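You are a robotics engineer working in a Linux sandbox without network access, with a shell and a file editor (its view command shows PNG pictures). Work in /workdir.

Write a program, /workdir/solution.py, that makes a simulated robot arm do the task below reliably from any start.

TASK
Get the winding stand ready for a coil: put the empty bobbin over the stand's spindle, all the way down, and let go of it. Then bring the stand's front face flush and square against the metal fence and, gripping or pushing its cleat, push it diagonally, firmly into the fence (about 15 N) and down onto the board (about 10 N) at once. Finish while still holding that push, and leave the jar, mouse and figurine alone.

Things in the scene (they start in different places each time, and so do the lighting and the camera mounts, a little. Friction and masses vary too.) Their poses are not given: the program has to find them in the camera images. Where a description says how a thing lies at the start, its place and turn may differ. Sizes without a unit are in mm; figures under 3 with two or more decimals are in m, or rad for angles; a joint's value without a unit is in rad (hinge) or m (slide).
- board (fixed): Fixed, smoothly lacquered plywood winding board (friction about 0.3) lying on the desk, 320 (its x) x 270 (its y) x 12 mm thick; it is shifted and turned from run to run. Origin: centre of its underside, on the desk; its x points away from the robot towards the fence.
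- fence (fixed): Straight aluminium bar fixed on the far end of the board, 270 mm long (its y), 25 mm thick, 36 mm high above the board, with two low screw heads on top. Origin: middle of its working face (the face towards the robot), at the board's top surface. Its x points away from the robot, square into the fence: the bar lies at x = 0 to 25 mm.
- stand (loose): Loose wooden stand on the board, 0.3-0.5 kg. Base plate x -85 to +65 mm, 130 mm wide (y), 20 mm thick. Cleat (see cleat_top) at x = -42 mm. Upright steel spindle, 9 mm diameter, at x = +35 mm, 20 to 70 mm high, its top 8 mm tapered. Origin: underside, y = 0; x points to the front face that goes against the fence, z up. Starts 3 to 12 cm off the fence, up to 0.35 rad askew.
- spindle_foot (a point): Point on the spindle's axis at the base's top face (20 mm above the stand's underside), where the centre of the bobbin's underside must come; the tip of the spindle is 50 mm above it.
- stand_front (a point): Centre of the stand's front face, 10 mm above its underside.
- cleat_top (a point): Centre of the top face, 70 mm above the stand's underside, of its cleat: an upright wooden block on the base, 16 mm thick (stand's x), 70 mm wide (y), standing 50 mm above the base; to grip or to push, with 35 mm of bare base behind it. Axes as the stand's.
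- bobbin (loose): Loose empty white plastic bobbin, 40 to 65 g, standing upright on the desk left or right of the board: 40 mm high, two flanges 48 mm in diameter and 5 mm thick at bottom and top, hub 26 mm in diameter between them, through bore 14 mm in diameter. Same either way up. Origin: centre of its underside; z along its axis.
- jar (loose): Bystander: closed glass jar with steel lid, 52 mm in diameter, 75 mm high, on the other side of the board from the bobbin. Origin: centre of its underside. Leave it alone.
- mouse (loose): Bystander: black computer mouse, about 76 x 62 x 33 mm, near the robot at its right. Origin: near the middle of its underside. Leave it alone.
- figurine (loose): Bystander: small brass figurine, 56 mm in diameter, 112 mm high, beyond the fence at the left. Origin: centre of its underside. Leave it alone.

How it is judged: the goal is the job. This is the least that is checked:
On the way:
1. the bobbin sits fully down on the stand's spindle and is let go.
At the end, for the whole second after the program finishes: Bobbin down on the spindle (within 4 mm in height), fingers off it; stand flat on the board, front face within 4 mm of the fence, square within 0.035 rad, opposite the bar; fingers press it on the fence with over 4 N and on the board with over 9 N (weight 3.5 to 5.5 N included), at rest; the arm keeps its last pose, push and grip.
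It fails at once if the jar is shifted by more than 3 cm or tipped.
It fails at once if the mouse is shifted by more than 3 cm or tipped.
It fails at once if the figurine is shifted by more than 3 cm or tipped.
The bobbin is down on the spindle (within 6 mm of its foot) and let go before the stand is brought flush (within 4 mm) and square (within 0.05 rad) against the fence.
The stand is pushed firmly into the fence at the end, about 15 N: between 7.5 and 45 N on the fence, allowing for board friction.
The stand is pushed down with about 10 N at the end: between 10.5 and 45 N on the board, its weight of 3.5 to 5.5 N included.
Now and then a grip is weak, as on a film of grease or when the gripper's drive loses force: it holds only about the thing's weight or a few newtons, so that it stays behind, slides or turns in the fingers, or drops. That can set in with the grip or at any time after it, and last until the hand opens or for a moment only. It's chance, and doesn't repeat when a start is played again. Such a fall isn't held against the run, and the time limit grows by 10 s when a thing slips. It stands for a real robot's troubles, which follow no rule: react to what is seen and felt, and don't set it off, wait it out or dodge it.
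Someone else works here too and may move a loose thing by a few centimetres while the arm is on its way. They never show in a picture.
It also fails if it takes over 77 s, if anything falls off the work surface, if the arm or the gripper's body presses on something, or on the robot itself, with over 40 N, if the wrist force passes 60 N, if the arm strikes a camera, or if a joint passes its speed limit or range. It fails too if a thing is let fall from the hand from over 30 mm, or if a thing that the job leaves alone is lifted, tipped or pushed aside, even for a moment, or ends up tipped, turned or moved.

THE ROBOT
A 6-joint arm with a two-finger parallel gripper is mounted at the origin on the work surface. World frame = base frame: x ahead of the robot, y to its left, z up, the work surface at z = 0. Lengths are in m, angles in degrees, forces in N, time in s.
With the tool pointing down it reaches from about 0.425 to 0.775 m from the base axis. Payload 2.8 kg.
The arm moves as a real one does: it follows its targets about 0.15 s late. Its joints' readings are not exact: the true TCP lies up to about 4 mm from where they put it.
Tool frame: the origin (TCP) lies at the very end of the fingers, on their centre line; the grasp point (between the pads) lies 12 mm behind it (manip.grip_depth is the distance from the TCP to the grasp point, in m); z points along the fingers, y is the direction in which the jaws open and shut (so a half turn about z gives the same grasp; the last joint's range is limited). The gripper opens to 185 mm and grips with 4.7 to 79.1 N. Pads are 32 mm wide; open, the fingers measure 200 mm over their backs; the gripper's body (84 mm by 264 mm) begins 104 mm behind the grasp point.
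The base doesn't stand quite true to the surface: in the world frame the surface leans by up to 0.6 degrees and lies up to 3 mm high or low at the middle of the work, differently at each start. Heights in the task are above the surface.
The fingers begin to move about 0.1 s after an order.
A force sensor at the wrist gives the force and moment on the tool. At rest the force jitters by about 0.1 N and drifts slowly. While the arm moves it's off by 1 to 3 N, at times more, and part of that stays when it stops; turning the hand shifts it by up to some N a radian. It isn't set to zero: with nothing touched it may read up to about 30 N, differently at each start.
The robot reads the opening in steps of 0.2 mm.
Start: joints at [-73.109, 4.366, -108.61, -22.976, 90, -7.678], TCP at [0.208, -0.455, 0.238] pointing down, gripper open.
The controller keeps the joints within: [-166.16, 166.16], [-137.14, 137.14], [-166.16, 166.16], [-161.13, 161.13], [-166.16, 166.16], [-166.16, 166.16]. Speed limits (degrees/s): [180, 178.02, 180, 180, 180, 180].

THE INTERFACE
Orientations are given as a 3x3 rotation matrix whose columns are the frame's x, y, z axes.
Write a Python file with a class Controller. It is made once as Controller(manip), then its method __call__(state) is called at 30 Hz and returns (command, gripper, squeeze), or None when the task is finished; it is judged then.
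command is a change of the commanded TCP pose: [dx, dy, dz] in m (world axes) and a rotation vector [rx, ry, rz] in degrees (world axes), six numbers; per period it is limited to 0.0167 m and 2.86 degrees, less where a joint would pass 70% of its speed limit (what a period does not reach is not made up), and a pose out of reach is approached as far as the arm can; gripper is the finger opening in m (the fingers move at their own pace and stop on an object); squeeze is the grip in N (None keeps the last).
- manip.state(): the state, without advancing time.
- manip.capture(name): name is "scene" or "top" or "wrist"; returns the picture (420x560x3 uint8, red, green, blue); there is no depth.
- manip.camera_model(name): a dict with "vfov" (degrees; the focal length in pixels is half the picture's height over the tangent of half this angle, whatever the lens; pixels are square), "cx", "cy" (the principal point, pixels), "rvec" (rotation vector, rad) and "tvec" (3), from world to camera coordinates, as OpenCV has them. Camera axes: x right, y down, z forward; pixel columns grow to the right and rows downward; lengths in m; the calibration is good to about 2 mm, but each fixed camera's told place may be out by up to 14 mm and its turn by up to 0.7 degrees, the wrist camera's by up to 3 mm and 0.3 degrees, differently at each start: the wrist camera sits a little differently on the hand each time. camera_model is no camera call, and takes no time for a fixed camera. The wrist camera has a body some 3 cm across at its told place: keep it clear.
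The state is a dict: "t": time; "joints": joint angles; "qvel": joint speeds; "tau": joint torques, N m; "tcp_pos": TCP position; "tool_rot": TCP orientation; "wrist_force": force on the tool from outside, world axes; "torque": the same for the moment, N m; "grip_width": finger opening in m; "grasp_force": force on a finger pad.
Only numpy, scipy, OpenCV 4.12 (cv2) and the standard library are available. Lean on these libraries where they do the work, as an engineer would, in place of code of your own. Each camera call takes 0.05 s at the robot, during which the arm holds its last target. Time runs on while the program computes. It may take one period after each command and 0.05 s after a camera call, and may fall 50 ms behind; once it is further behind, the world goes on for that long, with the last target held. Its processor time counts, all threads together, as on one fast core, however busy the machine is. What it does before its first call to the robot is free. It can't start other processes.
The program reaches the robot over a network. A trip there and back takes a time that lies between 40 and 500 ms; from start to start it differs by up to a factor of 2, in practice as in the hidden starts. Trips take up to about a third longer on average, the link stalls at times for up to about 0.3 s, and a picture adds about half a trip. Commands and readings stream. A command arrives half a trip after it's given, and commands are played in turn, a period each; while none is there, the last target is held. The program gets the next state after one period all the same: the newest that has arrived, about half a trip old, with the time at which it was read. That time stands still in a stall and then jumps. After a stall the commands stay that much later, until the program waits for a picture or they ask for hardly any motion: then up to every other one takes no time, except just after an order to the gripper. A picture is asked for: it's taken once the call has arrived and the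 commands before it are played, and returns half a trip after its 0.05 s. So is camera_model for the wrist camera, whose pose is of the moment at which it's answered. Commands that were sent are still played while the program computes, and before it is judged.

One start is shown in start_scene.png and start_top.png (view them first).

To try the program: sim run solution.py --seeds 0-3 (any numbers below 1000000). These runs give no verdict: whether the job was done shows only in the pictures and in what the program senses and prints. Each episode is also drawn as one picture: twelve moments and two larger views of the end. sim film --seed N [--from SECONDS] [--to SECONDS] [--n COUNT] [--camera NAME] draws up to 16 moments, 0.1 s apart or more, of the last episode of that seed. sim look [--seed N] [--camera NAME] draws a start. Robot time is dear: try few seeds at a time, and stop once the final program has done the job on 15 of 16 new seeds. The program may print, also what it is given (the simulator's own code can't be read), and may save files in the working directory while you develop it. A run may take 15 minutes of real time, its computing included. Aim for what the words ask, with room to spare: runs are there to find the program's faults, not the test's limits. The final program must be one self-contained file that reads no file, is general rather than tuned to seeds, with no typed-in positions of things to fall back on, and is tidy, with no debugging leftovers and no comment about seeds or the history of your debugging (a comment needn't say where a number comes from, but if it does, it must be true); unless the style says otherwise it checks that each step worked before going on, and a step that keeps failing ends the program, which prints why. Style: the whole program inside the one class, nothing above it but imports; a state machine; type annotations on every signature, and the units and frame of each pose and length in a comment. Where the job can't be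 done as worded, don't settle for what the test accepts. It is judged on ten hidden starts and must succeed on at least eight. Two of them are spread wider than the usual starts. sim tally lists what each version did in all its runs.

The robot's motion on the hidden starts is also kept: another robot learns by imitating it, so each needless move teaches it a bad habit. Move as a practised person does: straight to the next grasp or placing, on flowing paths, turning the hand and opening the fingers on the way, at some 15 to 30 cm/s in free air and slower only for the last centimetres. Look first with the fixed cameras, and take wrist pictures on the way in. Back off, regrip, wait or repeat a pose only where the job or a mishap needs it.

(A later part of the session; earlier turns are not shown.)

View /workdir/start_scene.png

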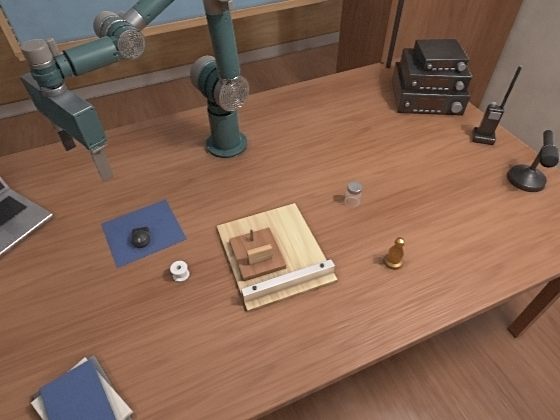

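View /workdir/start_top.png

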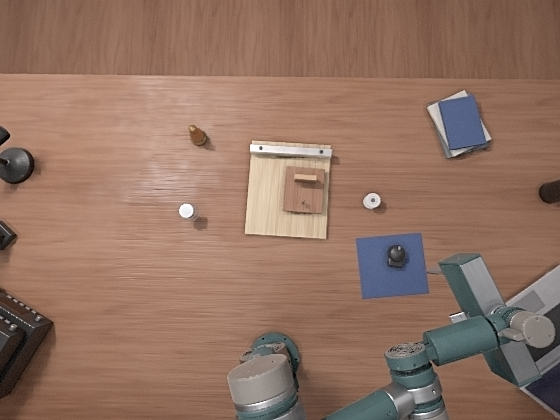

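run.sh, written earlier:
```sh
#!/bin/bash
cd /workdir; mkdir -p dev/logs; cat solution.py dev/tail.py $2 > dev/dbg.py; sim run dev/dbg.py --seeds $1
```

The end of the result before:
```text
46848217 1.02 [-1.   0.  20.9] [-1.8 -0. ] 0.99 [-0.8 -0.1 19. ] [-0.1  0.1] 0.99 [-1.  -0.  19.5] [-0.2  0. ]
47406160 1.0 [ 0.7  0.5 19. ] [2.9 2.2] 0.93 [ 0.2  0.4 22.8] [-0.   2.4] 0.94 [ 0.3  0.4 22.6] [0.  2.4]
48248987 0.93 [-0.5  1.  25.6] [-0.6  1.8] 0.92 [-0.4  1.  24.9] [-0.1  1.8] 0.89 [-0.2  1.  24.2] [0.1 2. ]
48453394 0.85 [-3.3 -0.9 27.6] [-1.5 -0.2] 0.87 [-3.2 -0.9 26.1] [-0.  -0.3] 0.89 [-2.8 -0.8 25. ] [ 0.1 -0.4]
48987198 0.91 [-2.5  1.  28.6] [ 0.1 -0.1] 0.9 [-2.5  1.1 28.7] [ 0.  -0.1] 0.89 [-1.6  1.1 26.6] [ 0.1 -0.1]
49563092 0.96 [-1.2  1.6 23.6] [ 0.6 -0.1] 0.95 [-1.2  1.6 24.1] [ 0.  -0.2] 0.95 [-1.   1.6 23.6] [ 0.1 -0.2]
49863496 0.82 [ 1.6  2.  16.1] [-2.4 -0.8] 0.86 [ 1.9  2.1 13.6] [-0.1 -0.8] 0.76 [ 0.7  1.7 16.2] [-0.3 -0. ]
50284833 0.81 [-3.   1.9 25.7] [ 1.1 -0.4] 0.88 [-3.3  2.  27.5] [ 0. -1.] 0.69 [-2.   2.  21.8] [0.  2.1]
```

```bash
cd /workdir; cat > dev/ed.py <<'E'
s=open('/workdir/solution.py').read()
def rep(a,b):
    global s
    assert s.count(a)==1,(s.count(a),a); s=s.replace(a,b)
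def between(a,b,new):
    global s
    i=s.index(a); j=s.index(b,i) if b else len(s); s=s[:i]+new+s[j:]
def save(): open('/workdir/solution.py','w').write(s)
E
PYTHONPATH=dev python3 - <<'E'
from ed import *
rep("FENCE_PUSH = 15.5                    # N, along the fence's x","FENCE_PUSH = 16.5                    # N, along the fence's x; the board's friction takes a little")
rep('''        yield from self.grip(0.0, 20.0)
        if self.bobbin_lost():''','''        yield from self.grip(0.0, 14.0)
        if self.bobbin_lost():''')
rep("self.held = np.linalg.inv(self.tool()) @ self.bobbin\n","self.held = np.linalg.inv(self.tool()) @ self.frame(self.bobbin[:3, 3], self.hand[3])\n")
rep('''[(self.spool, view.white, 15, view.hidden)],
                                 (0.005, 0.005, 0.005, 0.1, 0.1, self.FIXED), (12, 5, 2, 2))''','''[(self.spool, view.grey, 0.04, view.hidden)],
                                 (0.005, 0.005, 0.001, 0.03, 0.01, self.FIXED), (12, 5, 2, 2))''')
rep("self.raised(seated, 0.004)], 0.10, 0.012","self.raised(seated, 0.006)], 0.10, 0.015")
rep("self.raised(seated, -0.006)], 0.012","self.raised(seated, -0.007)], 0.015")
rep("self.force()[2] > 4.0","self.force()[2] > 3.5")
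rep("if not self.track_stand(view, [self.apply(bobbin, part) for part in self.spool]):","if not self.track_stand(view, [self.apply(bobbin, part) for part in self.spool], 0.002, 0.07):")
rep('''        if not self.track_stand(view, self.seated_spool()):
            return self.mishap("the stand is not to be seen under the hand"''','''        if not self.track_stand(view, self.seated_spool(), 0.0005, 0.07):
            return self.mishap("the stand is not to be seen under the hand"''')
rep("self.track_stand(view, self.seated_spool(), self.now[\"tcp_pos\"][2] - self.grip_height):","self.track_stand(view, self.seated_spool(), 0.001, 0.03, resting=False):")
rep('''        if self.track_stand(view, self.seated_spool()):
            offset''','''        self.stand = self.frame([*self.stand[:2, 3], self.fence[2, 3]], self.heading(self.stand))
        if self.track_stand(view, self.seated_spool(), self.FIXED, 0.03):
            offset''')
rep('''        self.stand = self.tool() @ in_hand
''','''        hanging = self.tool() @ in_hand
        self.stand = self.frame(hanging[:3, 3], self.heading(hanging))
''')
between('    def press_stand','    def regrip_cleat','''    def press_stand(self) -> State:
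        """Set the stand down, slide it up to the fence and build up the diagonal push."""
        gap, skew = self.gap_and_skew()
        ahead, start, yaw = self.fence[:3, 0], self.now["tcp_pos"], self.hand[3] - skew
        drop = min(self.stand[2, 3] - self.fence[2, 3], start[2] - self.grip_height)
        # The sensor is zeroed with the stand hanging, so its weight counts towards the upward force.
        self.zero = self.now["wrist_force"]
        wanted = np.array([self.FENCE_PUSH, self.DOWN_PUSH + self.STAND_WEIGHT + 0.5])
        landed = touching = checked = False
        steady_since, deadline = self.now["t"], self.now["t"] + 14.0
        while not (checked and self.now["t"] > steady_since + 0.5):
            push = np.array([-self.force() @ ahead, self.force()[2]])   # N, forwards and downwards
            moved = self.hand[:3] - start
            left = np.array([gap - moved @ ahead, drop + moved[2]])     # m, to the fence and to the board
            landed = landed or push[1] > 2.0
            touching = touching or push[0] > 2.5 + 0.4 * max(push[1], 0)
            error = wanted - push
            settled = touching and -3.0 < error[0] < 2.0 and -3.5 < error[1] < 2.5
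            # The arm is stiff and its joints stick: close in at a creep (m/s) and load it more slowly still.
            if touching:
                rate = np.zeros(2) if settled else np.clip(error * [0.00015, 0.0002], -0.002, [0.001, 0.0005])
                rate[1] -= 0.5 * max(rate[0], 0)   # pushing forwards also presses down
            else:
                rate = np.clip(3.0 * (left - [0.003, 0.0005]), [0.0025 * landed, 0.003], 0.025)
                if landed:
                    rate[1] = np.clip((3.5 - push[1]) * 0.0002, -0.002, 0.001)
            turn = np.clip(yaw - self.hand[3], -0.002, 0.002)
            yield self.step(self.hand + np.r_[(ahead * rate[0] - [0, 0, rate[1]]) * self.PERIOD, turn, 0, 0])
            if self.cleat_lost() or self.now["tcp_pos"][2] < self.grip_height - 0.005:
                return self.mishap("the fingers slid on the cleat", "regrip_cleat")
            if left[0] < -0.02 or self.now["t"] > deadline:
                return self.mishap("the push did not settle", "regrip_cleat")
            if not settled:
                steady_since = self.now["t"]
            elif not checked:
                self.stand[:3, 3] += self.now["tcp_pos"] - start
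                self.stand[2, 3] = self.fence[2, 3]
                checked = self.track_stand((yield from self.wrist_view()), self.seated_spool(), self.FIXED, 0.01)
                if not checked or np.any(np.abs(self.gap_and_skew()) > [0.006, 0.022]):
                    return self.mishap("the stand is not flush and square against the fence", "regrip_cleat")
        return "done"

''')
between('    def track_stand','    def find_bobbin','''    def track_stand(self, view: View, in_front: list[np.ndarray], rise: float, shift: float,
                    resting: bool = True) -> bool:
        """Update the stand's and the fence's poses from a wrist picture.

        in_front are parts that hide them (m, world). The stand may be out by rise in height and by shift
        sideways (m). If it is resting on the board, it also gives the board's height.
        """
        in_front = in_front + [self.apply(self.fence, self.bar)]   # the fence's face mirrors the stand
        middle = self.frame(np.add(self.BASE_CENTRE, [0, 0, 0.016]))
        guess = self.find_rectangle(view, -view.pale, self.cover(view, in_front), self.stand @ middle, (0.15, 0.13),
                                    shift, np.linspace(-7, 7, 13) * shift) @ np.linalg.inv(middle)
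        hidden = self.cover(view, in_front + [self.apply(guess, self.cleat)])
        stand, share = self.fit(view, guess, [([self.base], -view.pale, 0.005, hidden)],
                                (0.01, 0.01, rise, self.FIXED, self.FIXED, 0.1), (10, 4, 3))
        if share < 0.5 or abs(stand[2, 3] - guess[2, 3]) > 0.016:
            return False
        self.stand = stand
        if resting:
            self.fence[2, 3] = stand[2, 3]
        hidden = self.cover(view, in_front[:-1] + [self.apply(stand, part) for part in (self.base, self.cleat)], 6)
        layers = [([self.bar[1::2]], view.grey, 0.04, hidden)]
        # The board's outline stands in for the fence wherever the fence is out of the picture.
        beside = np.maximum(hidden, self.cover(view, [self.apply(self.fence, self.board + [0.27, 0, 0])]))
        layers.append(([self.board], view.pale, 0.008, beside))
        fence, share = self.fit(view, self.fence, layers, (0.01, 0.01, *[self.FIXED] * 3, 0.01),
                                (self.fence_error, 8, 4, 4))
        if share > 0.4:
            self.fence, self.fence_error = fence, 16
        return True

''')
rep('''        flat, grid = self.plan_view(view, np.where(view.hidden, np.float32(0), view.white),
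                                    guess @ self.frame([0, 0, 0.040]), half, cell)''','''        flat, grid = self.plan_view(view, np.where(view.hidden, np.float32(255), view.white),
                                    guess @ self.frame([0, 0, 0.040]), half, cell)''')
rep('''                                 [(self.spool, view.white, 15, view.hidden)],
                                 (0.005, 0.005, 0.002, *[self.FIXED] * 3), (5, 2))''','''                                 [(self.spool, view.grey, 0.04, view.hidden)],
                                 (0.005, 0.005, 0.001, *[self.FIXED] * 3), (6, 2))''')
rep("self.fit(view, foot, [(self.spool, view.white, 15, view.hidden)],","self.fit(view, foot, [(self.spool, view.grey, 0.04, view.hidden)],")
rep("RIM = 0.0234 ","RIM = 0.0235 ")
save()
E
python3 dev/t1.py | grep -c "True True True"; dev/run.sh 7-16
```

```text
30
seed 7: ran (21.62 s, 0.09 s of it while the program computed)
  peaks (forces smoothed over 0.04 s; joint_speed as a share of its limit): {'wrist_N': 32.3, 'joint_speed': 0.3}
  printed:
    key 48916891
    5.6 s: the bobbin slipped from the fingers
    survey@0.0 reach_bobbin@0.3 grasp_bobbin@4.0 carry_bobbin@5.2 recover_bobbin@5.6 reach_bobbin@6.9 grasp_bobbin@7.8 carry_bobbin@9.0 thread_bobbin@11.0 reach_cleat@13.6 grasp_cleat@15.2 turn_stand@16.5 press_stand@17.4
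seed 8: ran (18.77 s, 0.11 s of it while the program computed)
  peaks (forces smoothed over 0.04 s; joint_speed as a share of its limit): {'wrist_N': 20.01, 'joint_speed': 0.41}; upsets: ['bobbin was moved 16 mm at 3.4 s']
  printed:
    key 49173938
    survey@0.0 reach_bobbin@0.3 grasp_bobbin@4.3 carry_bobbin@5.6 thread_bobbin@7.9 reach_cleat@10.3 grasp_cleat@11.5 turn_stand@12.8 press_stand@13.8
seed 9: stopped at 77.00 s: out of time (77.0 s, 0.15 s of it while the program computed)
  peaks (forces smoothed over 0.04 s; joint_speed as a share of its limit): {'wrist_N': 40.01, 'joint_speed': 0.44}; upsets: ['bobbin was moved 22 mm at 1.4 s']
  printed:
    key 50837278
    23.0 s: the stand is not flush and square against the fence
    38.6 s: the push did not settle
    50.9 s: the stand is not flush and square against the fence
    65.3 s: the stand is not flush and square against the fence
seed 10: ran (19.89 s, 0.1 s of it while the program computed)
  peaks (forces smoothed over 0.04 s; joint_speed as a share of its limit): {'wrist_N': 18.46, 'joint_speed': 0.44}
  printed:
    key 46946824
    survey@0.0 reach_bobbin@0.3 grasp_bobbin@4.0 carry_bobbin@5.2 thread_bobbin@7.3 reach_cleat@9.6 grasp_cleat@10.7 turn_stand@11.9 press_stand@13.7
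seed 11: ran (18.67 s, 0.15 s of it while the program computed)
  peaks (forces smoothed over 0.04 s; joint_speed as a share of its limit): {'wrist_N': 25.63, 'joint_speed': 0.41}
  printed:
    key 47993607
    survey@0.0 reach_bobbin@0.3 grasp_bobbin@4.2 carry_bobbin@5.5 thread_bobbin@8.0 reach_cleat@10.5 grasp_cleat@11.6 turn_stand@12.8 press_stand@14.3
seed 12: ran (17.62 s, 0.15 s of it while the program computed)
  peaks (forces smoothed over 0.04 s; joint_speed as a share of its limit): {'wrist_N': 20.06, 'joint_speed': 0.44}
  printed:
    key 49089517
    survey@0.0 reach_bobbin@0.3 grasp_bobbin@2.7 carry_bobbin@3.9 thread_bobbin@6.8 reach_cleat@9.0 grasp_cleat@10.1 turn_stand@11.3 press_stand@13.5
seed 13: ran (20.62 s, 0.09 s of it while the program computed)
  peaks (forces smoothed over 0.04 s; joint_speed as a share of its limit): {'wrist_N': 37.89, 'joint_speed': 0.38}; upsets: ['bobbin was moved 32 mm at 1.0 s']
  printed:
    key 49783568
    survey@0.0 reach_bobbin@0.3 grasp_bobbin@2.3 carry_bobbin@3.8 thread_bobbin@6.6 reach_cleat@9.0 grasp_cleat@10.2 turn_stand@11.4 press_stand@12.3
seed 14: ran (20.16 s, 0.1 s of it while the program computed)
  peaks (forces smoothed over 0.04 s; joint_speed as a share of its limit): {'wrist_N': 19.96, 'joint_speed': 0.41}
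  printed:
    key 47003046
    survey@0.0 reach_bobbin@0.3 grasp_bobbin@4.6 carry_bobbin@5.9 thread_bobbin@8.7 reach_cleat@10.9 grasp_cleat@12.1 turn_stand@13.3 press_stand@14.9
seed 15: ran (18.6 s, 0.1 s of it while the program computed)
  peaks (forces smoothed over 0.04 s; joint_speed as a share of its limit): {'wrist_N': 23.24, 'joint_speed': 0.35}
  printed:
    key 48051882
    survey@0.0 reach_bobbin@0.3 grasp_bobbin@4.2 carry_bobbin@5.4 thread_bobbin@7.5 reach_cleat@9.9 grasp_cleat@11.1 turn_stand@12.3 press_stand@13.5
seed 16: ran (22.29 s, 0.1 s of it while the program computed)
  peaks (forces smoothed over 0.04 s; joint_speed as a share of its limit): {'wrist_N': 21.37, 'joint_speed': 0.44}; upsets: ['bobbin was moved 20 mm at 1.2 s']
  printed:
    key 49596007
    4.2 s: the bobbin slipped from the fingers
    survey@0.0 reach_bobbin@0.3 grasp_bobbin@2.4 carry_bobbin@3.8 recover_bobbin@4.2 reach_bobbin@5.5 grasp_bobbin@6.4 carry_bobbin@7.6 thread_bobbin@9.5 reach_cleat@11.6 grasp_cleat@12.7 turn_stand@13.8 press_stand@16.9
seed 7 drawn, picture: /workdir/pics/film_53_7.png
seed 8 drawn, picture: /workdir/pics/film_53_8.png
seed 9 drawn, picture: /workdir/pics/film_53_9.png
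seed 10 drawn, picture: /workdir/pics/film_53_10.png
seed 11 drawn, picture: /workdir/pics/film_53_11.png
seed 12 drawn, picture: /workdir/pics/film_53_12.png
seed 13 drawn, picture: /workdir/pics/film_53_13.png
seed 14 drawn, picture: /workdir/pics/film_53_14.png
seed 15 drawn, picture: /workdir/pics/film_53_15.png
seed 16 drawn, picture: /workdir/pics/film_53_16.png
10 run
```

```bash
cd /workdir; K="48916891 49173938 50837278 46946824 47993607 49089517 49783568 47003046 48051882 49596007"; python3 dev/press.py $K; (cd dev; python3 t3.py $K); python3 dev/show.py 50837278 | head -24; python3 dev/trace.py 48916891 4.8 6.2 1;  python3 dev/trace.py 49596007 3.5 4.5 1
```

View /workdir/z1.png

View /workdir/z.png

```text
48916891 Fz max 30.5 (last 10mm 30.5) lat 8.2 laterr@entry 0.4 standz [9.5 9. ] true held 20.4 held w/g [-0.4  4.7] prior w/g [23.9 20.8] seat w/g [-29.3 -25.9]
49173938 Fz max 18.9 (last 10mm 18.9) lat 5.9 laterr@entry 0.8 standz [10.1  7.5] true held 20.1 held w/g [23.1 22.8] prior w/g [24.  21.5] seat w/g [-1.6  1.2]
50837278 Fz max 18.4 (last 10mm 18.4) lat 6.3 laterr@entry 0.6 standz [6.8 6.7] true held 24.7 held w/g [20.5 28.6] prior w/g [27.4 19.3] seat w/g [-1.9 -0.1]
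46946824 Fz max 16.3 (last 10mm 16.3) lat 5.5 laterr@entry 0.6 standz [8. 7.] true held 20.2 held w/g [26.4 25.2] prior w/g [24.6 21.8] seat w/g [-3.4 -0.8]
47993607 Fz max 25.3 (last 10mm 25.3) lat 6.9 laterr@entry 1.2 standz [3.1 3.9] true held 19.6 held w/g [26.6 25.2] prior w/g [26.1 23.4] seat w/g [-2.7 -0.1]
49089517 Fz max 21.9 (last 10mm 21.9) lat 4.9 laterr@entry 0.4 standz [11.1 10. ] true held 20.7 held w/g [20.8 28.2] prior w/g [22.6 19.8] seat w/g [-1.5  1.7]
49783568 Fz max 23.3 (last 10mm 23.3) lat 8.6 laterr@entry 0.5 standz [11.3  9.4] true held 23.5 held w/g [30.  30.3] prior w/g [25.8 20.1] seat w/g [-2.1  0.7]
47003046 Fz max 20.0 (last 10mm 20.0) lat 4.2 laterr@entry 0.5 standz [9.4 8.1] true held 22.4 held w/g [28.2 27.2] prior w/g [24.8 21.3] seat w/g [-1.  2.]
48051882 Fz max 12.4 (last 10mm 12.4) lat 3.4 laterr@entry 0.6 standz [8.9 8.7] true held 17.0 held w/g [26.1 25.3] prior w/g [24.3 21.1] seat w/g [-3.3 -0.6]
49596007 Fz max 23.0 (last 10mm 23.0) lat 8.2 laterr@entry 1.4 standz [11.3 12.7] true held 21.7 held w/g [1.1 5.5] prior w/g [25.  21.6] seat w/g [-31.6 -28.4]
50837278 1 reach_bobbin 3 share 0.90 [ 375.6 -421.6    3.7] yaw -0.00 tilt [0. 0.] d [ 2.3 -0.5  3.6] lag [ 0.6 -1.6  3. ]
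50837278 2 carry_bobbin 3 share 0.74 [542.6  84.9 100.2] yaw 13.15 tilt [ 1.7 -0.5] d [-1.3 -2.  -4. ] lag [-1.1 -1.9  0.2]
50837278 2 carry_bobbin 1 share 0.93 [535.9  46.    6.8] yaw 103.82 tilt [-0.  0.] d [-1.8 -2.6 -5.2] lag [-1.1 -1.9  0.2]
50837278 2 carry_bobbin 2 share 0.49 [659.3  25.4   6.8] yaw 8.82 tilt [ 0. -0.] d [-3.5 -5.3  0. ] lag [-1.1 -1.9  0.2]
50837278 3 reach_cleat 1 share 1.00 [537.2  46.5   6.7] yaw 103.22 tilt [0. 0.] d [-0.8 -1.3 -0.2] lag [-1.3  0.2 -0.1]
50837278 3 reach_cleat 2 share 0.40 [657.6  24.7   6.7] yaw 8.50 tilt [0. 0.] d [-1.7 -0.6  0. ] lag [-1.3  0.2 -0.1]
50837278 3 reach_cleat 3 share 0.98 [530.7  79.8  26.6] yaw 103.22 tilt [0. 0.] d [ 1.4 -0.7 -0.1] lag [-1.3  0.2 -0.1]
50837278 4 turn_stand 1 share 0.99 [571.3  41.3  15.3] yaw 8.55 tilt [ 0. -0.] d [0.9 1.1 0.5] lag [-1.1 -1.9  0.4]
50837278 4 turn_stand 2 share 0.00 [659.3  25.4   6.7] yaw 8.82 tilt [ 0. -0.] d [0. 0. 0.] lag [-1.1 -1.9  0.4]
50837278 5 press_stand 1 share 0.77 [575.   43.6   6.7] yaw 8.50 tilt [ 0. -0.] d [1.5 2.7 0. ] lag [-0.8 -0.1 -0. ]
50837278 5 press_stand 2 share 0.00 [659.3  25.4   6.7] yaw 8.82 tilt [ 0. -0.] d [0. 0. 0.] lag [-0.8 -0.1 -0. ]
50837278 6 regrip_cleat 1 share 0.77 [574.5  43.8   6.7] yaw 8.60 tilt [-0.  0.] d [-0.5  0.1  0. ] lag [1.8 0.4 1.4]
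50837278 6 regrip_cleat 2 share 0.00 [659.3  25.4   6.7] yaw 8.82 tilt [ 0. -0.] d [0. 0. 0.] lag [1.8 0.4 1.4]
50837278 7 turn_stand 1 share 0.93 [570.5  42.2  14.5] yaw 8.62 tilt [-0.  0.] d [1.2 3.5 0.5] lag [-1.8  0.1 -0.6]
50837278 7 turn_stand 2 share 0.00 [659.3  25.4   6.7] yaw 8.82 tilt [ 0. -0.] d [0. 0. 0.] lag [-1.8  0.1 -0.6]
50837278 8 regrip_cleat 1 share 0.78 [575.4  41.7   6.7] yaw 8.38 tilt [ 0. -0.] d [ 0.7  2.6 -0. ] lag [ 0.6 -0.3  0.4]
50837278 8 regrip_cleat 2 share 0.00 [659.3  25.4   6.7] yaw 8.82 tilt [ 0. -0.] d [0. 0. 0.] lag [ 0.6 -0.3  0.4]
50837278 9 turn_stand 1 share 0.96 [571.5  41.4  16.2] yaw 8.57 tilt [-0.  0.] d [2.2 0.3 1.7] lag [-1.1 -0.4  0.1]
50837278 9 turn_stand 2 share 0.00 [659.3  25.4   6.7] yaw 8.82 tilt [ 0. -0.] d [0. 0. 0.] lag [-1.1 -0.4  0.1]
50837278 10 press_stand 1 share 0.77 [575.6  40.7   6.7] yaw 8.41 tilt [ 0. -0.] d [1.7 2.4 0. ] lag [ 0.  -1.3  1.6]
50837278 10 press_stand 2 share 0.00 [659.3  25.4   6.7] yaw 8.82 tilt [ 0. -0.] d [0. 0. 0.] lag [ 0.  -1.3  1.6]
50837278 11 regrip_cleat 1 share 0.78 [575.6  40.7   6.7] yaw 8.34 tilt [-0. -0.] d [ 0.1 -0.   0. ] lag [ 0.9 -0.2  0.6]
50837278 11 regrip_cleat 2 share 0.00 [659.3  25.4   6.7] yaw 8.82 tilt [ 0. -0.] d [0. 0. 0.] lag [ 0.9 -0.2  0.6]
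50837278 12 turn_stand 1 share 0.92 [571.7  40.3  16.8] yaw 8.51 tilt [-0.  0.] d [1.9 0.3 1.8] lag [-1.1 -0.4  0.2]
4.80 [503.0 240.0  25.0] err [ 0.8  0.8 -2.8] yaw -99.9 F [-0.6  0.6 -0.0] T [-48.2 -12.9  -7.2] w 75.9 g 0.0 
4.83 [503.0 240.0  24.0] err [ 0.9  0.8 -1.7] yaw -99.9 F [-0.5  0.5 -0.9] T [-46.6 -13.7  -7.0] w 75.9 g 0.0 
4.86 [503.0 240.0  23.2] err [ 0.8  0.8 -0.9] yaw -99.9 F [-0.1  0.5 -1.0] T [-46.9 -12.9  -6.8] w 75.2 g 0.0 
4.89 [503.2 240.1  22.8] err [ 0.6  0.7 -0.6] yaw -99.9 F [-0.3  0.3 -0.4] T [-47.1 -13.9  -6.7] w 71.9 g 0.0 
4.92 [503.5 240.2  22.8] err [ 0.4  0.7 -0.6] yaw -99.9 F [ 0.1  0.2 -0.1] T [-47.4 -15.1  -6.9] w 67.1 g 0.0 
4.97 [503.8 240.3  23.0] err [ 0.1  0.6 -0.8] yaw -99.9 F [0.1 0.3 0.4] T [-47.0 -13.8  -6.9] w 60.0 g 0.0 
5.00 [503.9 240.4  23.2] err [-0.1  0.5 -0.9] yaw -99.9 F [0.2 0.4 0.4] T [-46.5 -14.9  -7.2] w 54.2 g 0.0 
5.03 [504.0 240.4  23.2] err [-0.2  0.5 -1.0] yaw -99.9 F [-0.3  1.3 -0.1] T [-38.2 -14.1  -6.7] w 48.1 g 7.2 
5.07 [504.0 240.4  23.2] err [-0.2  0.5 -1.0] yaw -99.9 F [-0.1  0.2 -0.6] T [-45.7 -12.6  -6.7] w 47.8 g 14.0 
5.10 [504.0 240.4  23.3] err [-0.2  0.5 -1.0] yaw -99.9 F [-0.0  0.5 -0.3] T [-47.5 -12.4  -6.4] w 47.8 g 14.0 
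5.13 [504.1 240.4  23.3] err [-0.2  0.5 -0.3] yaw -99.9 F [ 0.0  0.2 -0.3] T [-47.6 -13.5  -7.1] w 47.8 g 14.0 
('state', 5.1583, 'carry_bobbin')
5.16 [504.1 240.4  23.3] err [-0.2  0.5  1.3] yaw -99.9 F [ 0.1  0.2 -0.5] T [-47.5 -13.0  -6.4] w 47.8 g 14.0 
5.19 [504.1 240.4  23.3] err [-0.2  0.4  3.6] yaw -99.9 F [ 0.1  0.3 -0.4] T [-47.2 -12.9  -7.5] w 47.8 g 14.0 
5.23 [504.1 240.4  23.3] err [-0.2  0.4  6.7] yaw -99.9 F [-0.0  0.4 -0.3] T [-47.0 -13.5  -7.3] w 47.8 g 14.0 
5.27 [504.1 240.4  23.3] err [-0.2  0.4 10.6] yaw -99.9 F [ 0.1  0.3 -0.1] T [-47.2 -13.4  -7.0] w 47.8 g 14.0 
5.29 [504.1 240.4  23.3] err [-0.2  0.4 15.3] yaw -99.9 F [-0.0  0.3 -0.4] T [-47.1 -13.2  -7.4] w 47.8 g 14.0 
5.33 [504.1 240.4  23.4] err [-0.2  0.5 20.7] yaw -99.9 F [-0.1  0.3 -1.0] T [-47.2 -15.4  -7.0] w 47.8 g 14.0 
5.36 [503.7 240.3  23.6] err [ 0.2  0.6 26.6] yaw -99.9 F [ 0.7 -0.2 -1.5] T [-45.4 -18.6  -7.3] w 47.8 g 14.0 
5.39 [502.7 239.9  24.4] err [ 1.1  0.9 32.9] yaw -99.9 F [ 0.4 -0.1 -1.7] T [-47.8 -10.5  -2.3] w 46.7 g 11.2 
5.43 [501.4 239.5  26.5] err [ 2.5  1.4 38.6] yaw -99.9 F [ 0.3  0.6 -2.1] T [-45.8 -15.3  -6.1] w 46.7 g 5.6 
5.46 [500.6 239.2  28.5] err [ 3.2  1.6 45.1] yaw -99.9 F [ 0.4  0.8 -2.1] T [-47.8  -9.5  -5.9] w 46.7 g 5.2 
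5.50 [499.8 239.0  33.1] err [ 4.0  1.9 49.9] yaw -99.9 F [-0.2  0.6 -1.5] T [-47.7 -10.1  -7.0] w 46.7 g 5.0 
5.53 [499.6 238.9  36.6] err [ 4.2  2.0 55.7] yaw -99.9 F [-0.4  1.3 -0.5] T [-46.1 -11.6  -6.0] w 46.7 g 4.9 
5.56 [499.6 238.9  42.0] err [ 4.2  2.0 59.6] yaw -99.9 F [ 0.1 -0.1 -2.0] T [-55.7 -17.6  -6.1] w 44.1 g 0.0 
5.60 [499.8 239.0  50.0] err [ 4.0  1.9 51.5] yaw -99.9 F [ 0.5  0.5 -3.3] T [-46.1 -13.3  -7.5] w 28.5 g 0.0 
('state', 5.6333, 'recover_bobbin')
5.63 [500.0 239.0  57.3] err [ 3.9  1.8 44.3] yaw -99.9 F [ 0.1  0.4 -2.4] T [-46.6 -14.0  -6.9] w 16.1 g 0.0 
5.67 [500.2 239.1  65.3] err [ 3.6  1.8 36.3] yaw -99.9 F [ 0.8 -0.7 -2.4] T [-46.8 -14.6  -6.4] w 8.0 g 0.0 
5.70 [500.6 239.2  73.8] err [ 3.2  1.6 27.7] yaw -99.9 F [ 0.5 -0.8 -3.0] T [-47.6  -9.9  -6.5] w 3.9 g 0.0 
5.73 [501.7 239.6  82.6] err [ 2.1  1.2 19.0] yaw -99.9 F [-0.3  1.0  1.9] T [-46.9 -12.1  -5.6] w 1.9 g 0.0 
5.77 [503.1 240.1  90.2] err [ 0.7  0.8 11.4] yaw -99.9 F [-1.5 -0.0  3.3] T [-45.0 -15.4  -6.8] w 3.0 g 0.0 
5.80 [504.1 240.4  95.7] err [-0.3  0.4  5.9] yaw -99.9 F [-0.8  0.3  3.3] T [-44.5 -16.5  -7.0] w 6.9 g 0.0 
5.83 [504.4 240.5  98.3] err [-0.6  0.3  3.3] yaw -99.9 F [-1.1 -0.2  3.4] T [-45.5 -16.4  -7.1] w 10.6 g 0.0 
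5.86 [504.2 240.5 100.1] err [-0.4  0.4  1.5] yaw -99.9 F [-0.3  0.7  2.6] T [-45.6 -15.0  -6.8] w 16.1 g 0.0 
5.89 [503.7 240.3 100.6] err [0.1 0.6 1.0] yaw -99.9 F [0.0 0.6 0.9] T [-46.1 -12.7  -6.8] w 21.9 g 0.0 
5.92 [503.1 240.1 100.3] err [0.8 0.8 1.2] yaw -99.9 F [-0.2  0.2 -0.2] T [-47.0 -11.5  -6.8] w 28.1 g 0.0 
5.97 [502.5 239.9  99.9] err [1.4 1.0 1.7] yaw -99.9 F [-0.5 -0.0 -0.6] T [-48.1 -10.4  -7.0] w 35.8 g 0.0 
5.99 [502.3 239.8  99.7] err [1.5 1.0 1.9] yaw -99.9 F [-0.2  0.0 -0.3] T [-47.9 -11.3  -7.1] w 40.5 g 0.0 
6.03 [502.3 239.8  99.7] err [1.6 1.1 1.9] yaw -99.9 F [ 0.0  0.4 -0.2] T [-47.8 -11.8  -6.8] w 46.7 g 0.0 
6.07 [502.4 239.8  99.8] err [1.4 1.0 1.7] yaw -99.9 F [-0.1  0.4 -0.2] T [-46.8 -13.0  -7.2] w 54.5 g 0.0 
6.09 [502.5 239.9 100.0] err [1.3 1.0 1.6] yaw -99.9 F [-0.0  0.2 -0.2] T [-46.6 -13.1  -6.5] w 59.3 g 0.0 
6.13 [502.8 240.0 100.2] err [1.1 0.9 1.4] yaw -99.9 F [-0.1  0.3  0.0] T [-46.8 -13.2  -7.0] w 67.1 g 0.0 
6.16 [502.9 240.0 100.3] err [1.0 0.9 2.1] yaw -99.9 F [0.2 0.4 0.0] T [-46.9 -14.4  -7.4] w 70.8 g 0.0 
6.20 [503.0 240.1 100.4] err [0.8 0.8 3.5] yaw -99.9 F [ 0.2  0.6 -0.2] T [-46.5 -12.6  -6.8] w 73.8 g 0.0 
3.52 [ 442.2 -223.6   24.1] err [-1.2  0.7 -1.3] yaw -95.4 F [-0.2 -0.3  0.2] T [ 12.8 -13.5 -12.9] w 60.0 g 0.0 
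3.55 [ 442.2 -223.6   24.1] err [-1.2  0.7 -1.4] yaw -95.4 F [ 0.0 -0.3 -0.0] T [ 12.8 -13.2 -12.7] w 54.2 g 0.0 
3.58 [ 442.2 -223.6   24.1] err [-1.1  0.6 -1.4] yaw -95.4 F [-1.0 -0.1  0.5] T [ 13.8  -0.1 -13.5] w 48.0 g 5.6 
3.62 [ 442.1 -223.5   24.1] err [-1.1  0.6 -1.4] yaw -95.4 F [ 0.0 -0.4  0.4] T [ 10.6 -16.9 -12.4] w 47.8 g 14.0 
3.65 [ 442.1 -223.5   24.1] err [-1.1  0.6 -1.4] yaw -95.4 F [ 0.0 -0.4  0.6] T [  9.0 -18.0 -12.6] w 47.8 g 14.0 
3.68 [ 442.1 -223.5   24.1] err [-1.1  0.6 -1.4] yaw -95.4 F [ 0.1 -0.5  1.0] T [  8.0 -20.0 -12.9] w 47.8 g 14.0 
3.72 [ 442.1 -223.5   24.1] err [-1.0  0.6 -0.6] yaw -95.4 F [ 0.3 -0.5  1.6] T [  6.3 -21.2 -12.5] w 47.8 g 14.0 
('state', 3.75, 'carry_bobbin')
3.75 [ 442.0 -223.5   24.1] err [-1.0  0.5  1.0] yaw -95.4 F [ 0.5 -0.5  1.7] T [  4.8 -23.4 -12.6] w 47.8 g 14.0 
3.78 [ 441.9 -223.4   24.0] err [-0.9  0.5  3.4] yaw -95.4 F [ 0.3 -0.0  0.3] T [ 13.6 -18.8 -13.0] w 46.7 g 5.9 
3.82 [ 441.8 -223.3   23.9] err [-0.8  0.4  6.6] yaw -95.4 F [ 0.1 -0.5  0.0] T [ 13.8 -14.7 -12.6] w 46.7 g 1.9 
3.85 [ 441.7 -223.3   23.9] err [-0.7  0.3 10.5] yaw -95.4 F [-0.1 -0.5  0.5] T [ 12.3 -14.1 -12.9] w 46.7 g 1.0 
3.88 [ 441.7 -223.3   23.9] err [-0.7  0.3 15.2] yaw -95.4 F [-0.1 -0.4 -0.2] T [ 12.5 -12.8 -11.8] w 46.7 g 0.9 
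3.92 [ 441.5 -223.2   24.1] err [-0.5  0.2 20.4] yaw -95.4 F [ 0.4 -0.9 -0.2] T [  8.3 -20.6 -12.5] w 46.7 g 0.9 
3.95 [ 440.8 -222.6   24.4] err [ 0.2 -0.3 26.3] yaw -95.4 F [-0.1 -0.9 -0.7] T [ 11.1 -16.8 -11.8] w 46.7 g 0.9 
3.98 [ 439.8 -222.0   25.5] err [ 1.2 -1.0 32.2] yaw -95.4 F [ 0.1 -0.6 -1.4] T [ 11.3 -15.2 -13.2] w 46.7 g 0.9 
4.02 [ 438.8 -221.3   27.4] err [ 2.2 -1.6 38.1] yaw -95.4 F [-0.7 -0.9 -2.0] T [ 11.4 -15.8 -12.7] w 46.7 g 0.9 
4.05 [ 437.9 -220.7   30.2] err [ 3.1 -2.3 43.9] yaw -95.4 F [-1.5  0.0 -2.4] T [ 14.2 -12.4 -12.6] w 46.7 g 0.9 
4.08 [ 437.4 -220.3   33.9] err [ 3.6 -2.7 49.5] yaw -95.4 F [-0.9 -0.4 -2.0] T [ 14.7 -12.8 -12.8] w 46.7 g 0.9 
4.12 [ 437.2 -220.1   38.6] err [ 3.9 -2.8 54.1] yaw -95.4 F [-1.3 -0.5 -1.6] T [ 11.3 -13.1 -12.4] w 46.7 g 0.9 
4.15 [ 437.2 -220.1   44.2] err [ 3.9 -2.8 57.9] yaw -95.4 F [-0.7 -0.5 -2.1] T [ 12.5 -11.9 -12.4] w 44.4 g 0.0 
4.18 [ 437.2 -220.2   50.6] err [ 3.8 -2.7 51.5] yaw -95.4 F [ 0.2 -1.4 -0.9] T [ 11.8 -13.0 -12.4] w 32.9 g 0.0 
('state', 4.2167, 'recover_bobbin')
4.22 [ 437.4 -220.3   57.8] err [ 3.6 -2.7 44.3] yaw -95.4 F [-0.0 -0.4 -0.9] T [ 13.0 -13.5 -13.2] w 20.5 g 0.0 
4.25 [ 437.6 -220.4   65.7] err [ 3.4 -2.5 36.4] yaw -95.4 F [-2.0  0.6  0.3] T [ 12.4 -12.8 -12.3] w 10.3 g 0.0 
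4.28 [ 438.0 -220.7   74.3] err [ 3.0 -2.2 27.8] yaw -95.4 F [-0.2  0.4 -0.1] T [ 15.8  -7.5 -11.8] w 5.1 g 0.0 
4.32 [ 439.1 -221.4   83.0] err [ 1.9 -1.5 19.0] yaw -95.4 F [-0.5 -0.7  2.3] T [ 14.1 -11.7 -12.7] w 2.5 g 0.0 
4.35 [ 440.4 -222.4   90.7] err [ 0.6 -0.6 11.4] yaw -95.4 F [0.5 0.5 3.0] T [ 10.7 -15.5 -12.6] w 3.5 g 0.0 
4.38 [ 441.4 -223.0   96.2] err [-0.3  0.1  5.8] yaw -95.4 F [-0.9 -0.7  3.1] T [  9.2 -15.6 -11.5] w 7.3 g 0.0 
4.42 [ 441.6 -223.2   99.5] err [-0.6  0.3  2.6] yaw -95.4 F [-0.5 -1.1  2.5] T [ 10.8 -15.7 -12.9] w 12.4 g 0.0 
4.45 [ 441.4 -223.0  100.9] err [-0.3  0.1  1.2] yaw -95.4 F [-0.2 -0.6  2.0] T [ 11.5 -13.4 -12.4] w 18.1 g 0.0 
4.48 [ 440.8 -222.6  101.1] err [ 0.2 -0.3  0.9] yaw -95.4 F [-0.6 -0.6  0.6] T [ 12.6 -11.6 -11.8] w 24.1 g 0.0
```

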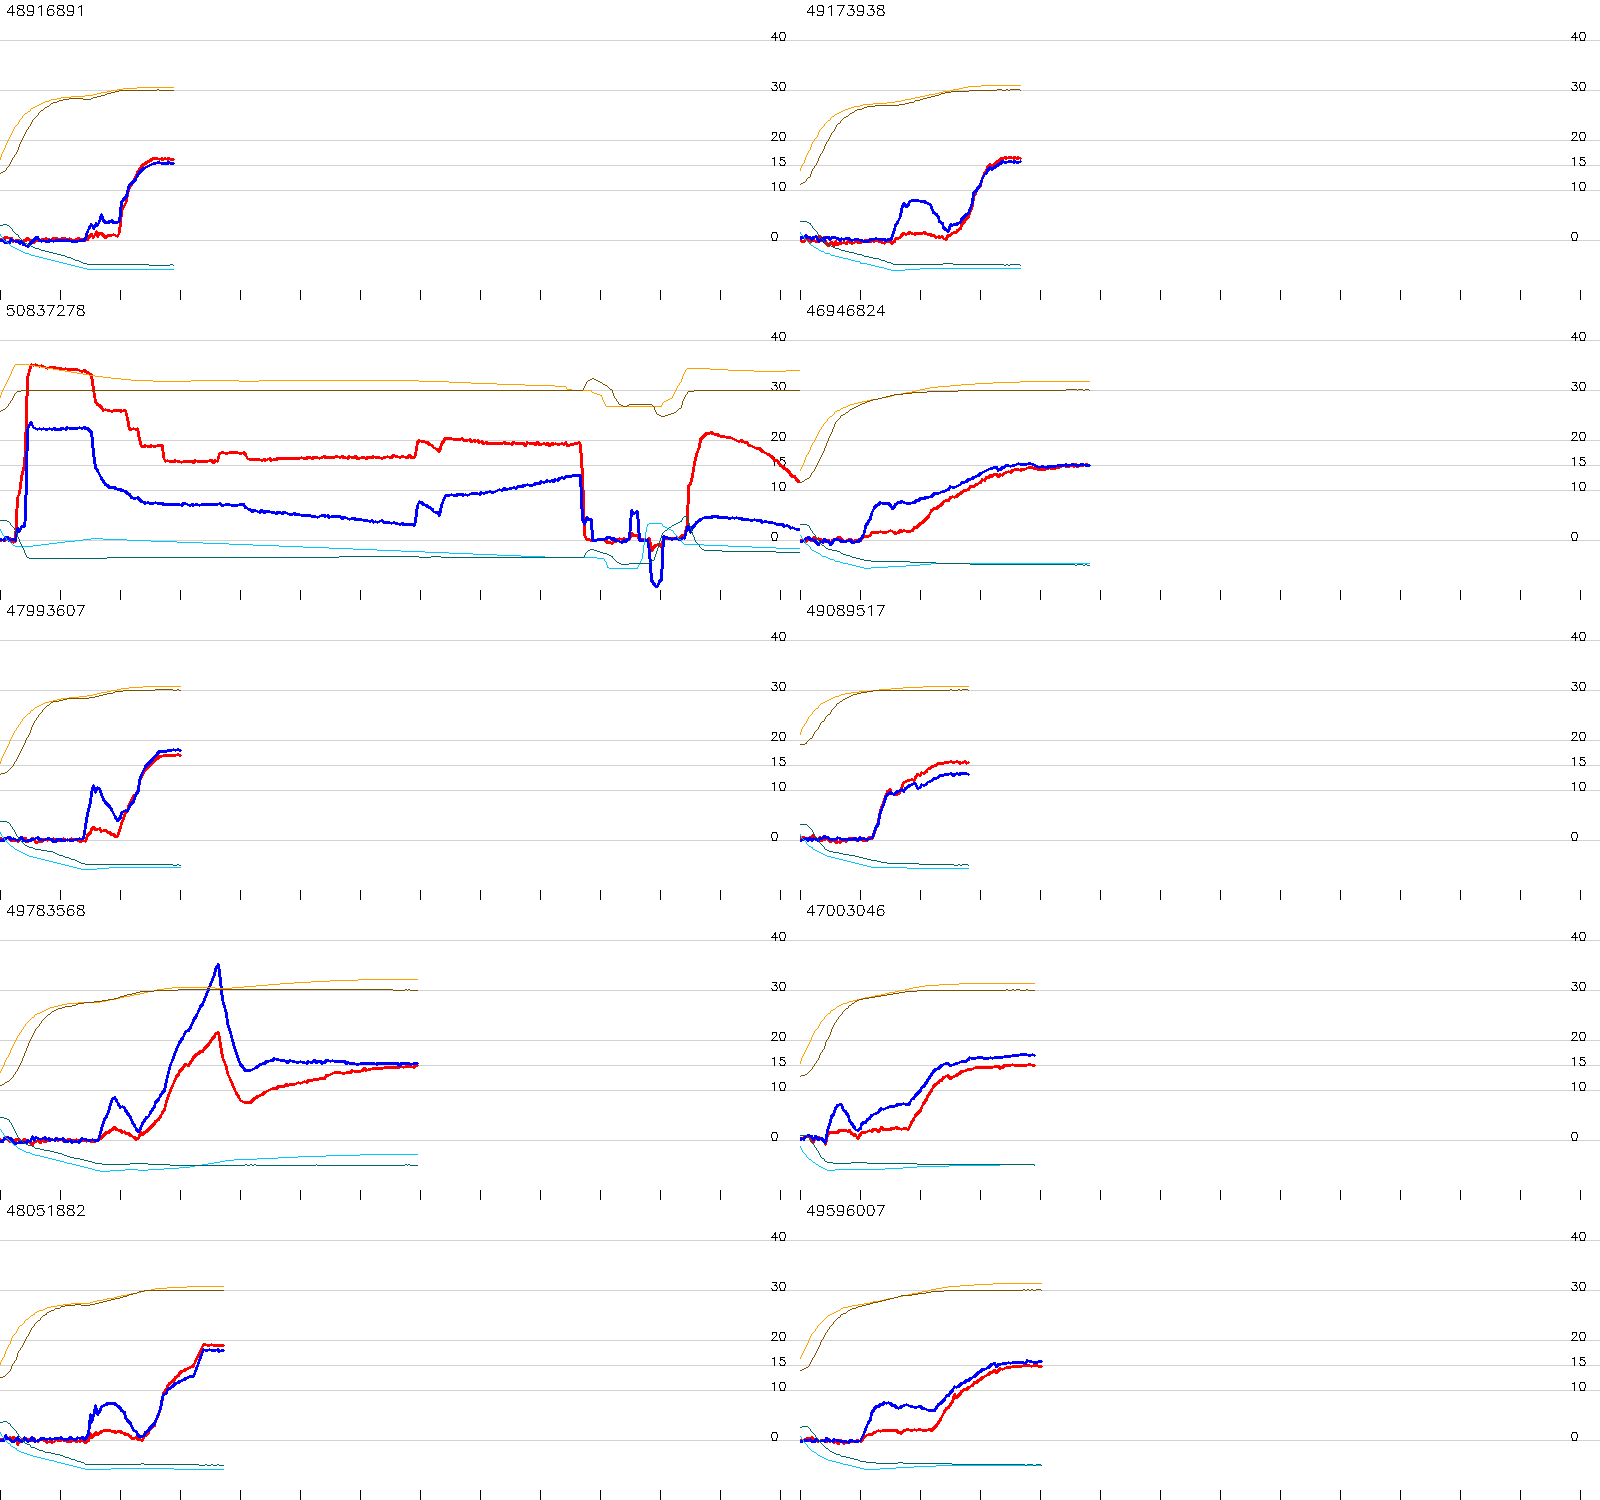

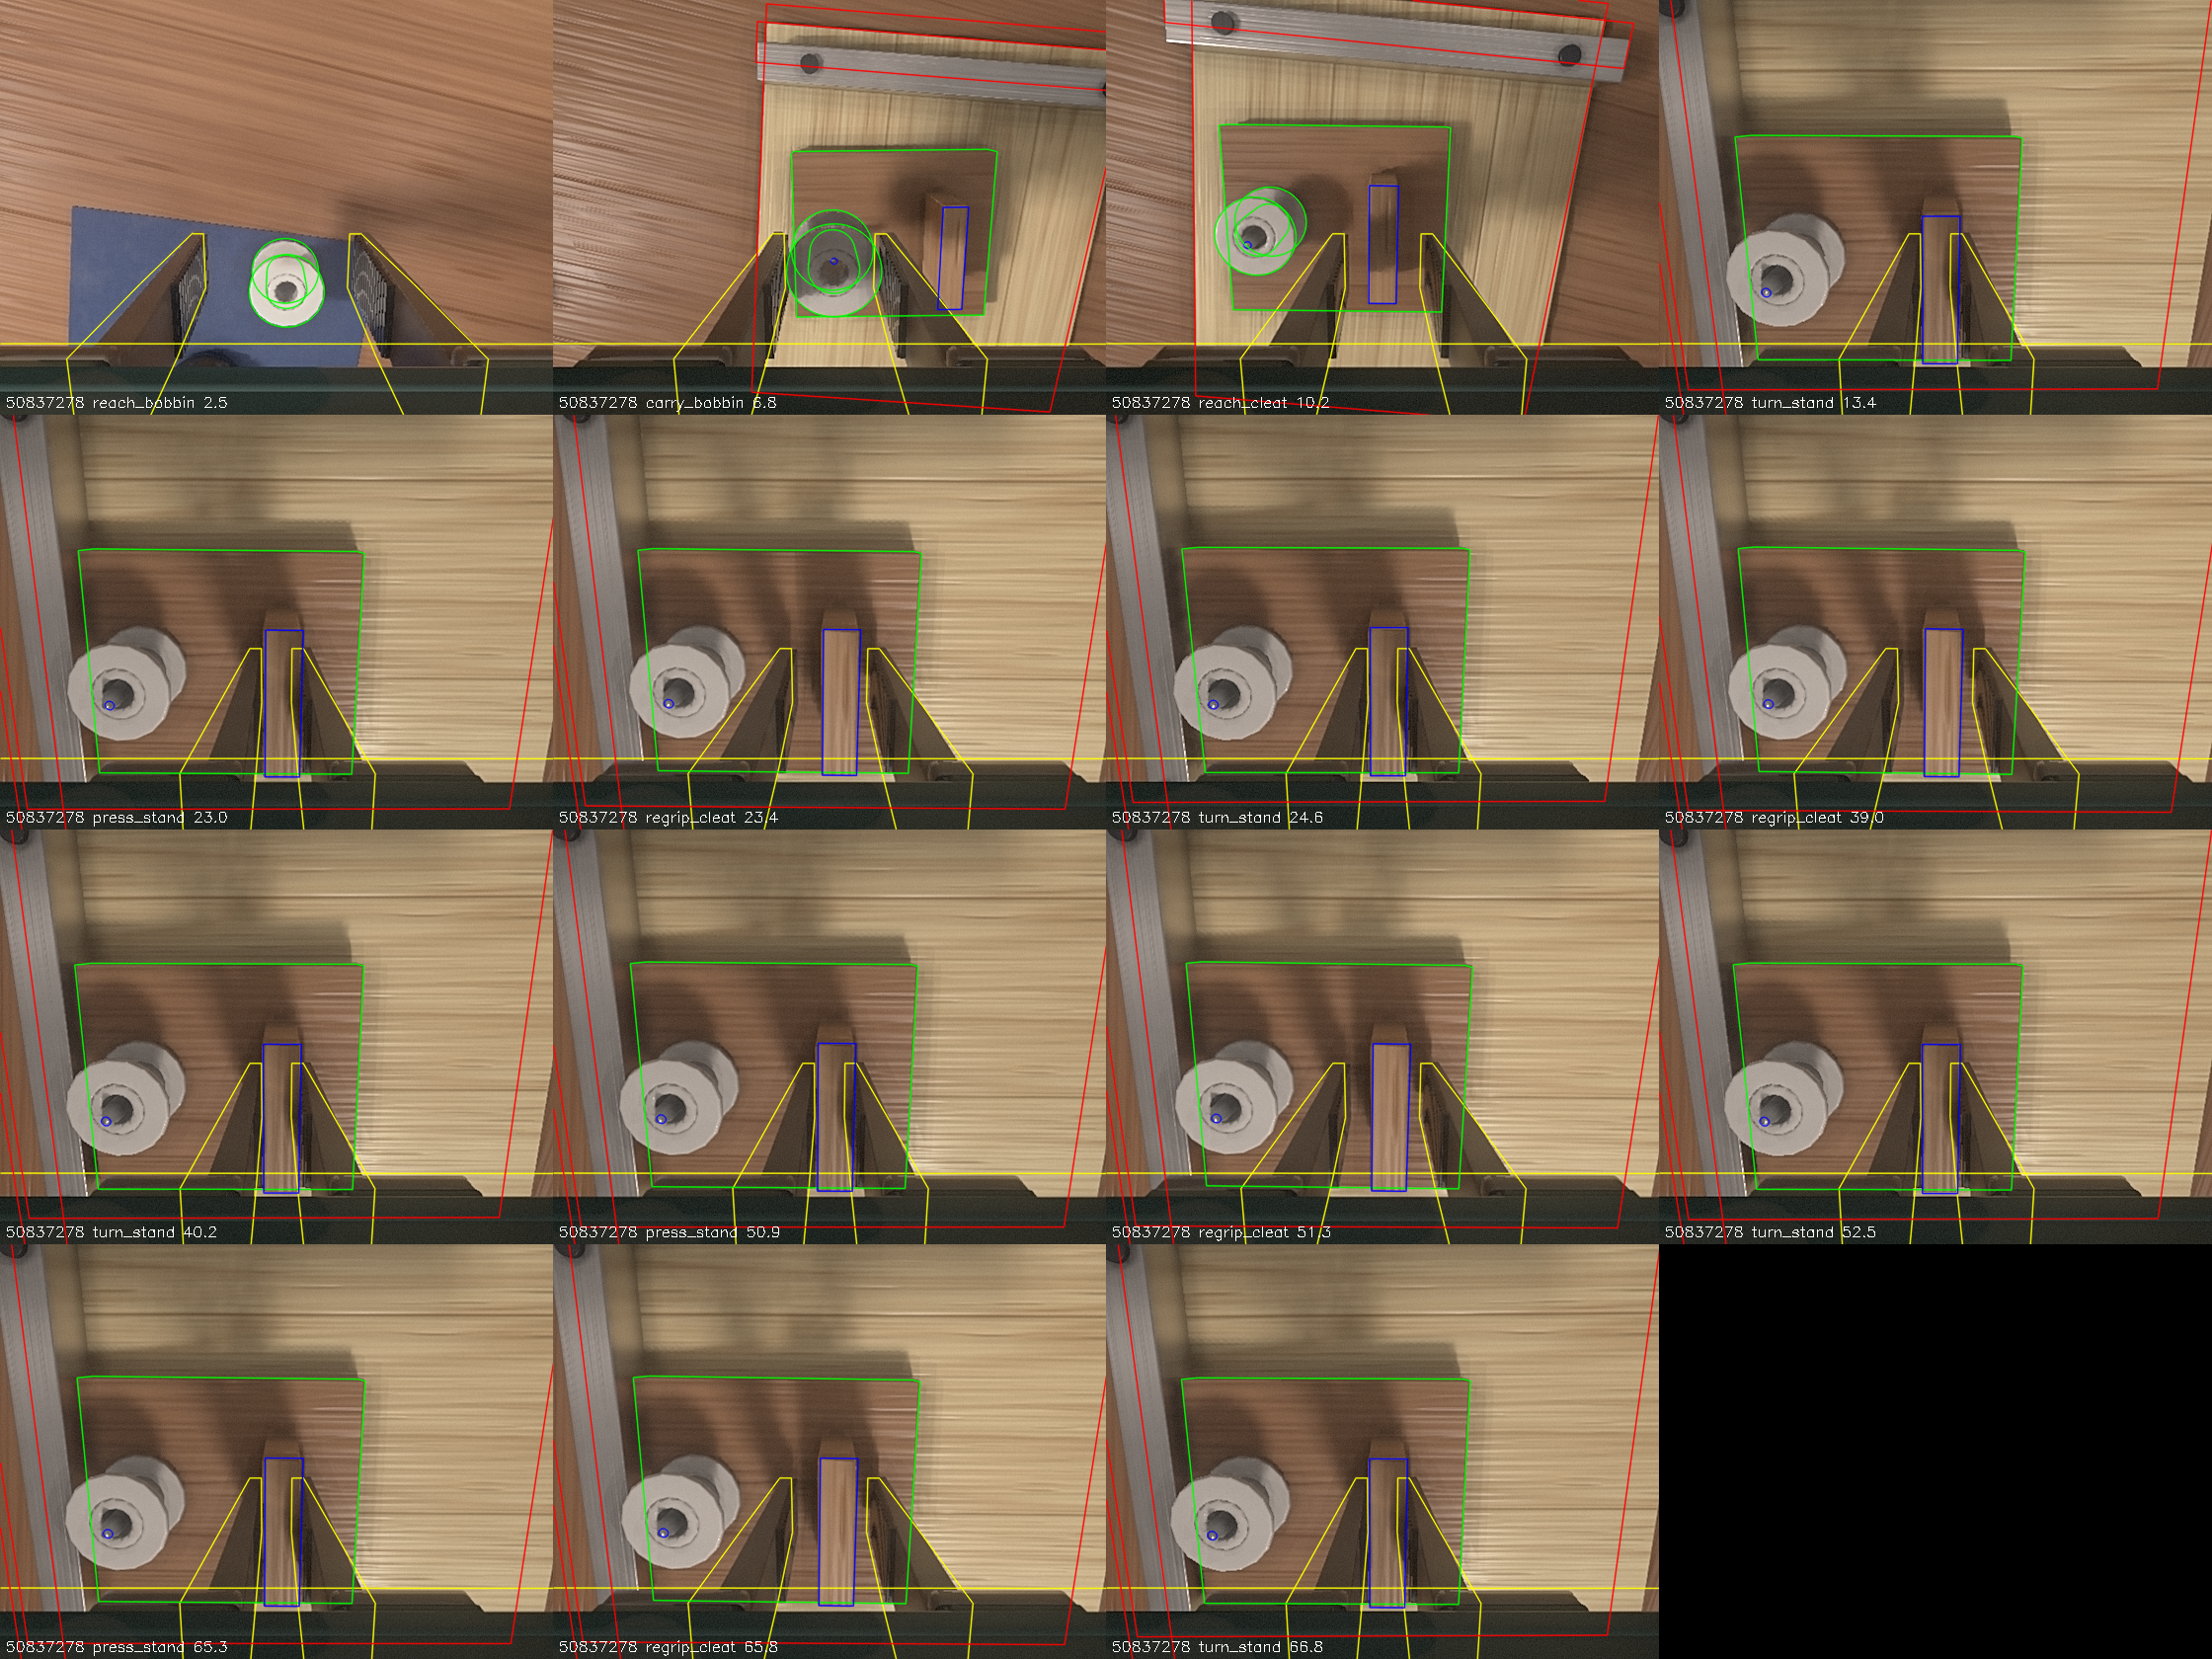

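```bash
cd /workdir/dev; cat > t5.py <<'E'
from ld import load
import numpy as np,sys,cv2,glob
sys.path.insert(0,'..')
import solution
from solution import Controller
c=Controller(None); np.set_printoptions(precision=1,suppress=True,linewidth=200)
L,P,F=load('50837278');p=P[2]
v=c.make_view(p['im'],p['lens'],p['cam'],p['hand'])
g=[x for x in F if x[0]==2 and len(x[4])==2][0][1]
pts,n=c.outline(v.matrix@g,[c.bar[1::2]]);px=c.project(v.matrix@g,pts)
s,_=c.find_edges(v.grey,v.hidden,px,n,40,.04)
print(np.c_[pts[:,0]*1e3,px,s][::6])
print(v.grey[20:130:3,330]*100)
E
python3 t5.py
```

```text
[[ 23.6 617.   51.    nan]
 [  7.1 610.4  77.8   nan]
 [  0.  592.2  87.7   nan]
 [  0.  565.3  85.4   nan]
 [  0.  538.3  83.1  23.1]
 [  0.  511.3  80.8  23. ]
 [  0.  484.2  78.5  23.1]
 [  0.  457.1  76.2  23.8]
 [  0.  429.8  73.9 -36.6]
 [  0.  402.5  71.6 -36.6]
 [  0.  375.2  69.3  23.7]
 [  0.  347.8  67.  -36.7]
 [  0.  320.3  64.7 -36.5]
 [  0.  292.7  62.3 -35.9]
 [  0.  265.1  60.   25.9]
 [  0.  237.4  57.6 -36.2]
 [  0.  209.6  55.3  25.3]
 [  9.5 198.5  38.6 -17.3]
 [ 25.  201.   12.7   nan]
 [ 25.  228.8  15.2  -8. ]
 [ 25.  256.5  17.5  -7.7]
 [ 25.  284.2  19.9  -8. ]
 [ 25.  311.8  22.3  -7.5]
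 [ 25.  339.3  24.7  -7.4]
 [ 25.  366.7  27.1  -7.6]
 [ 25.  394.1  29.5  -7.4]
 [ 25.  421.5  31.8  -7. ]
 [ 25.  448.7  34.2  -6.9]
 [ 25.  475.9  36.5  -6.6]
 [ 25.  503.   38.9  -6.8]
 [ 25.  530.1  41.2  -6.5]
 [ 25.  557.1  43.5  -6.3]
 [ 25.  584.   45.9   nan]
 [ 25.  610.9  48.2   nan]]
[53.8 55.9 56.3 51.1 60.1 63.8 62.1 62.8 62.3 64.  68.  87.  87.8 88.4 88.3 88.4 88.4 88.  88.2 88.  88.2 88.2 87.4 80.3 66.6 65.8 64.2 63.6 64.  64.2 64.5 64.9 64.6 65.2 64.8 64.4 64.7]
```

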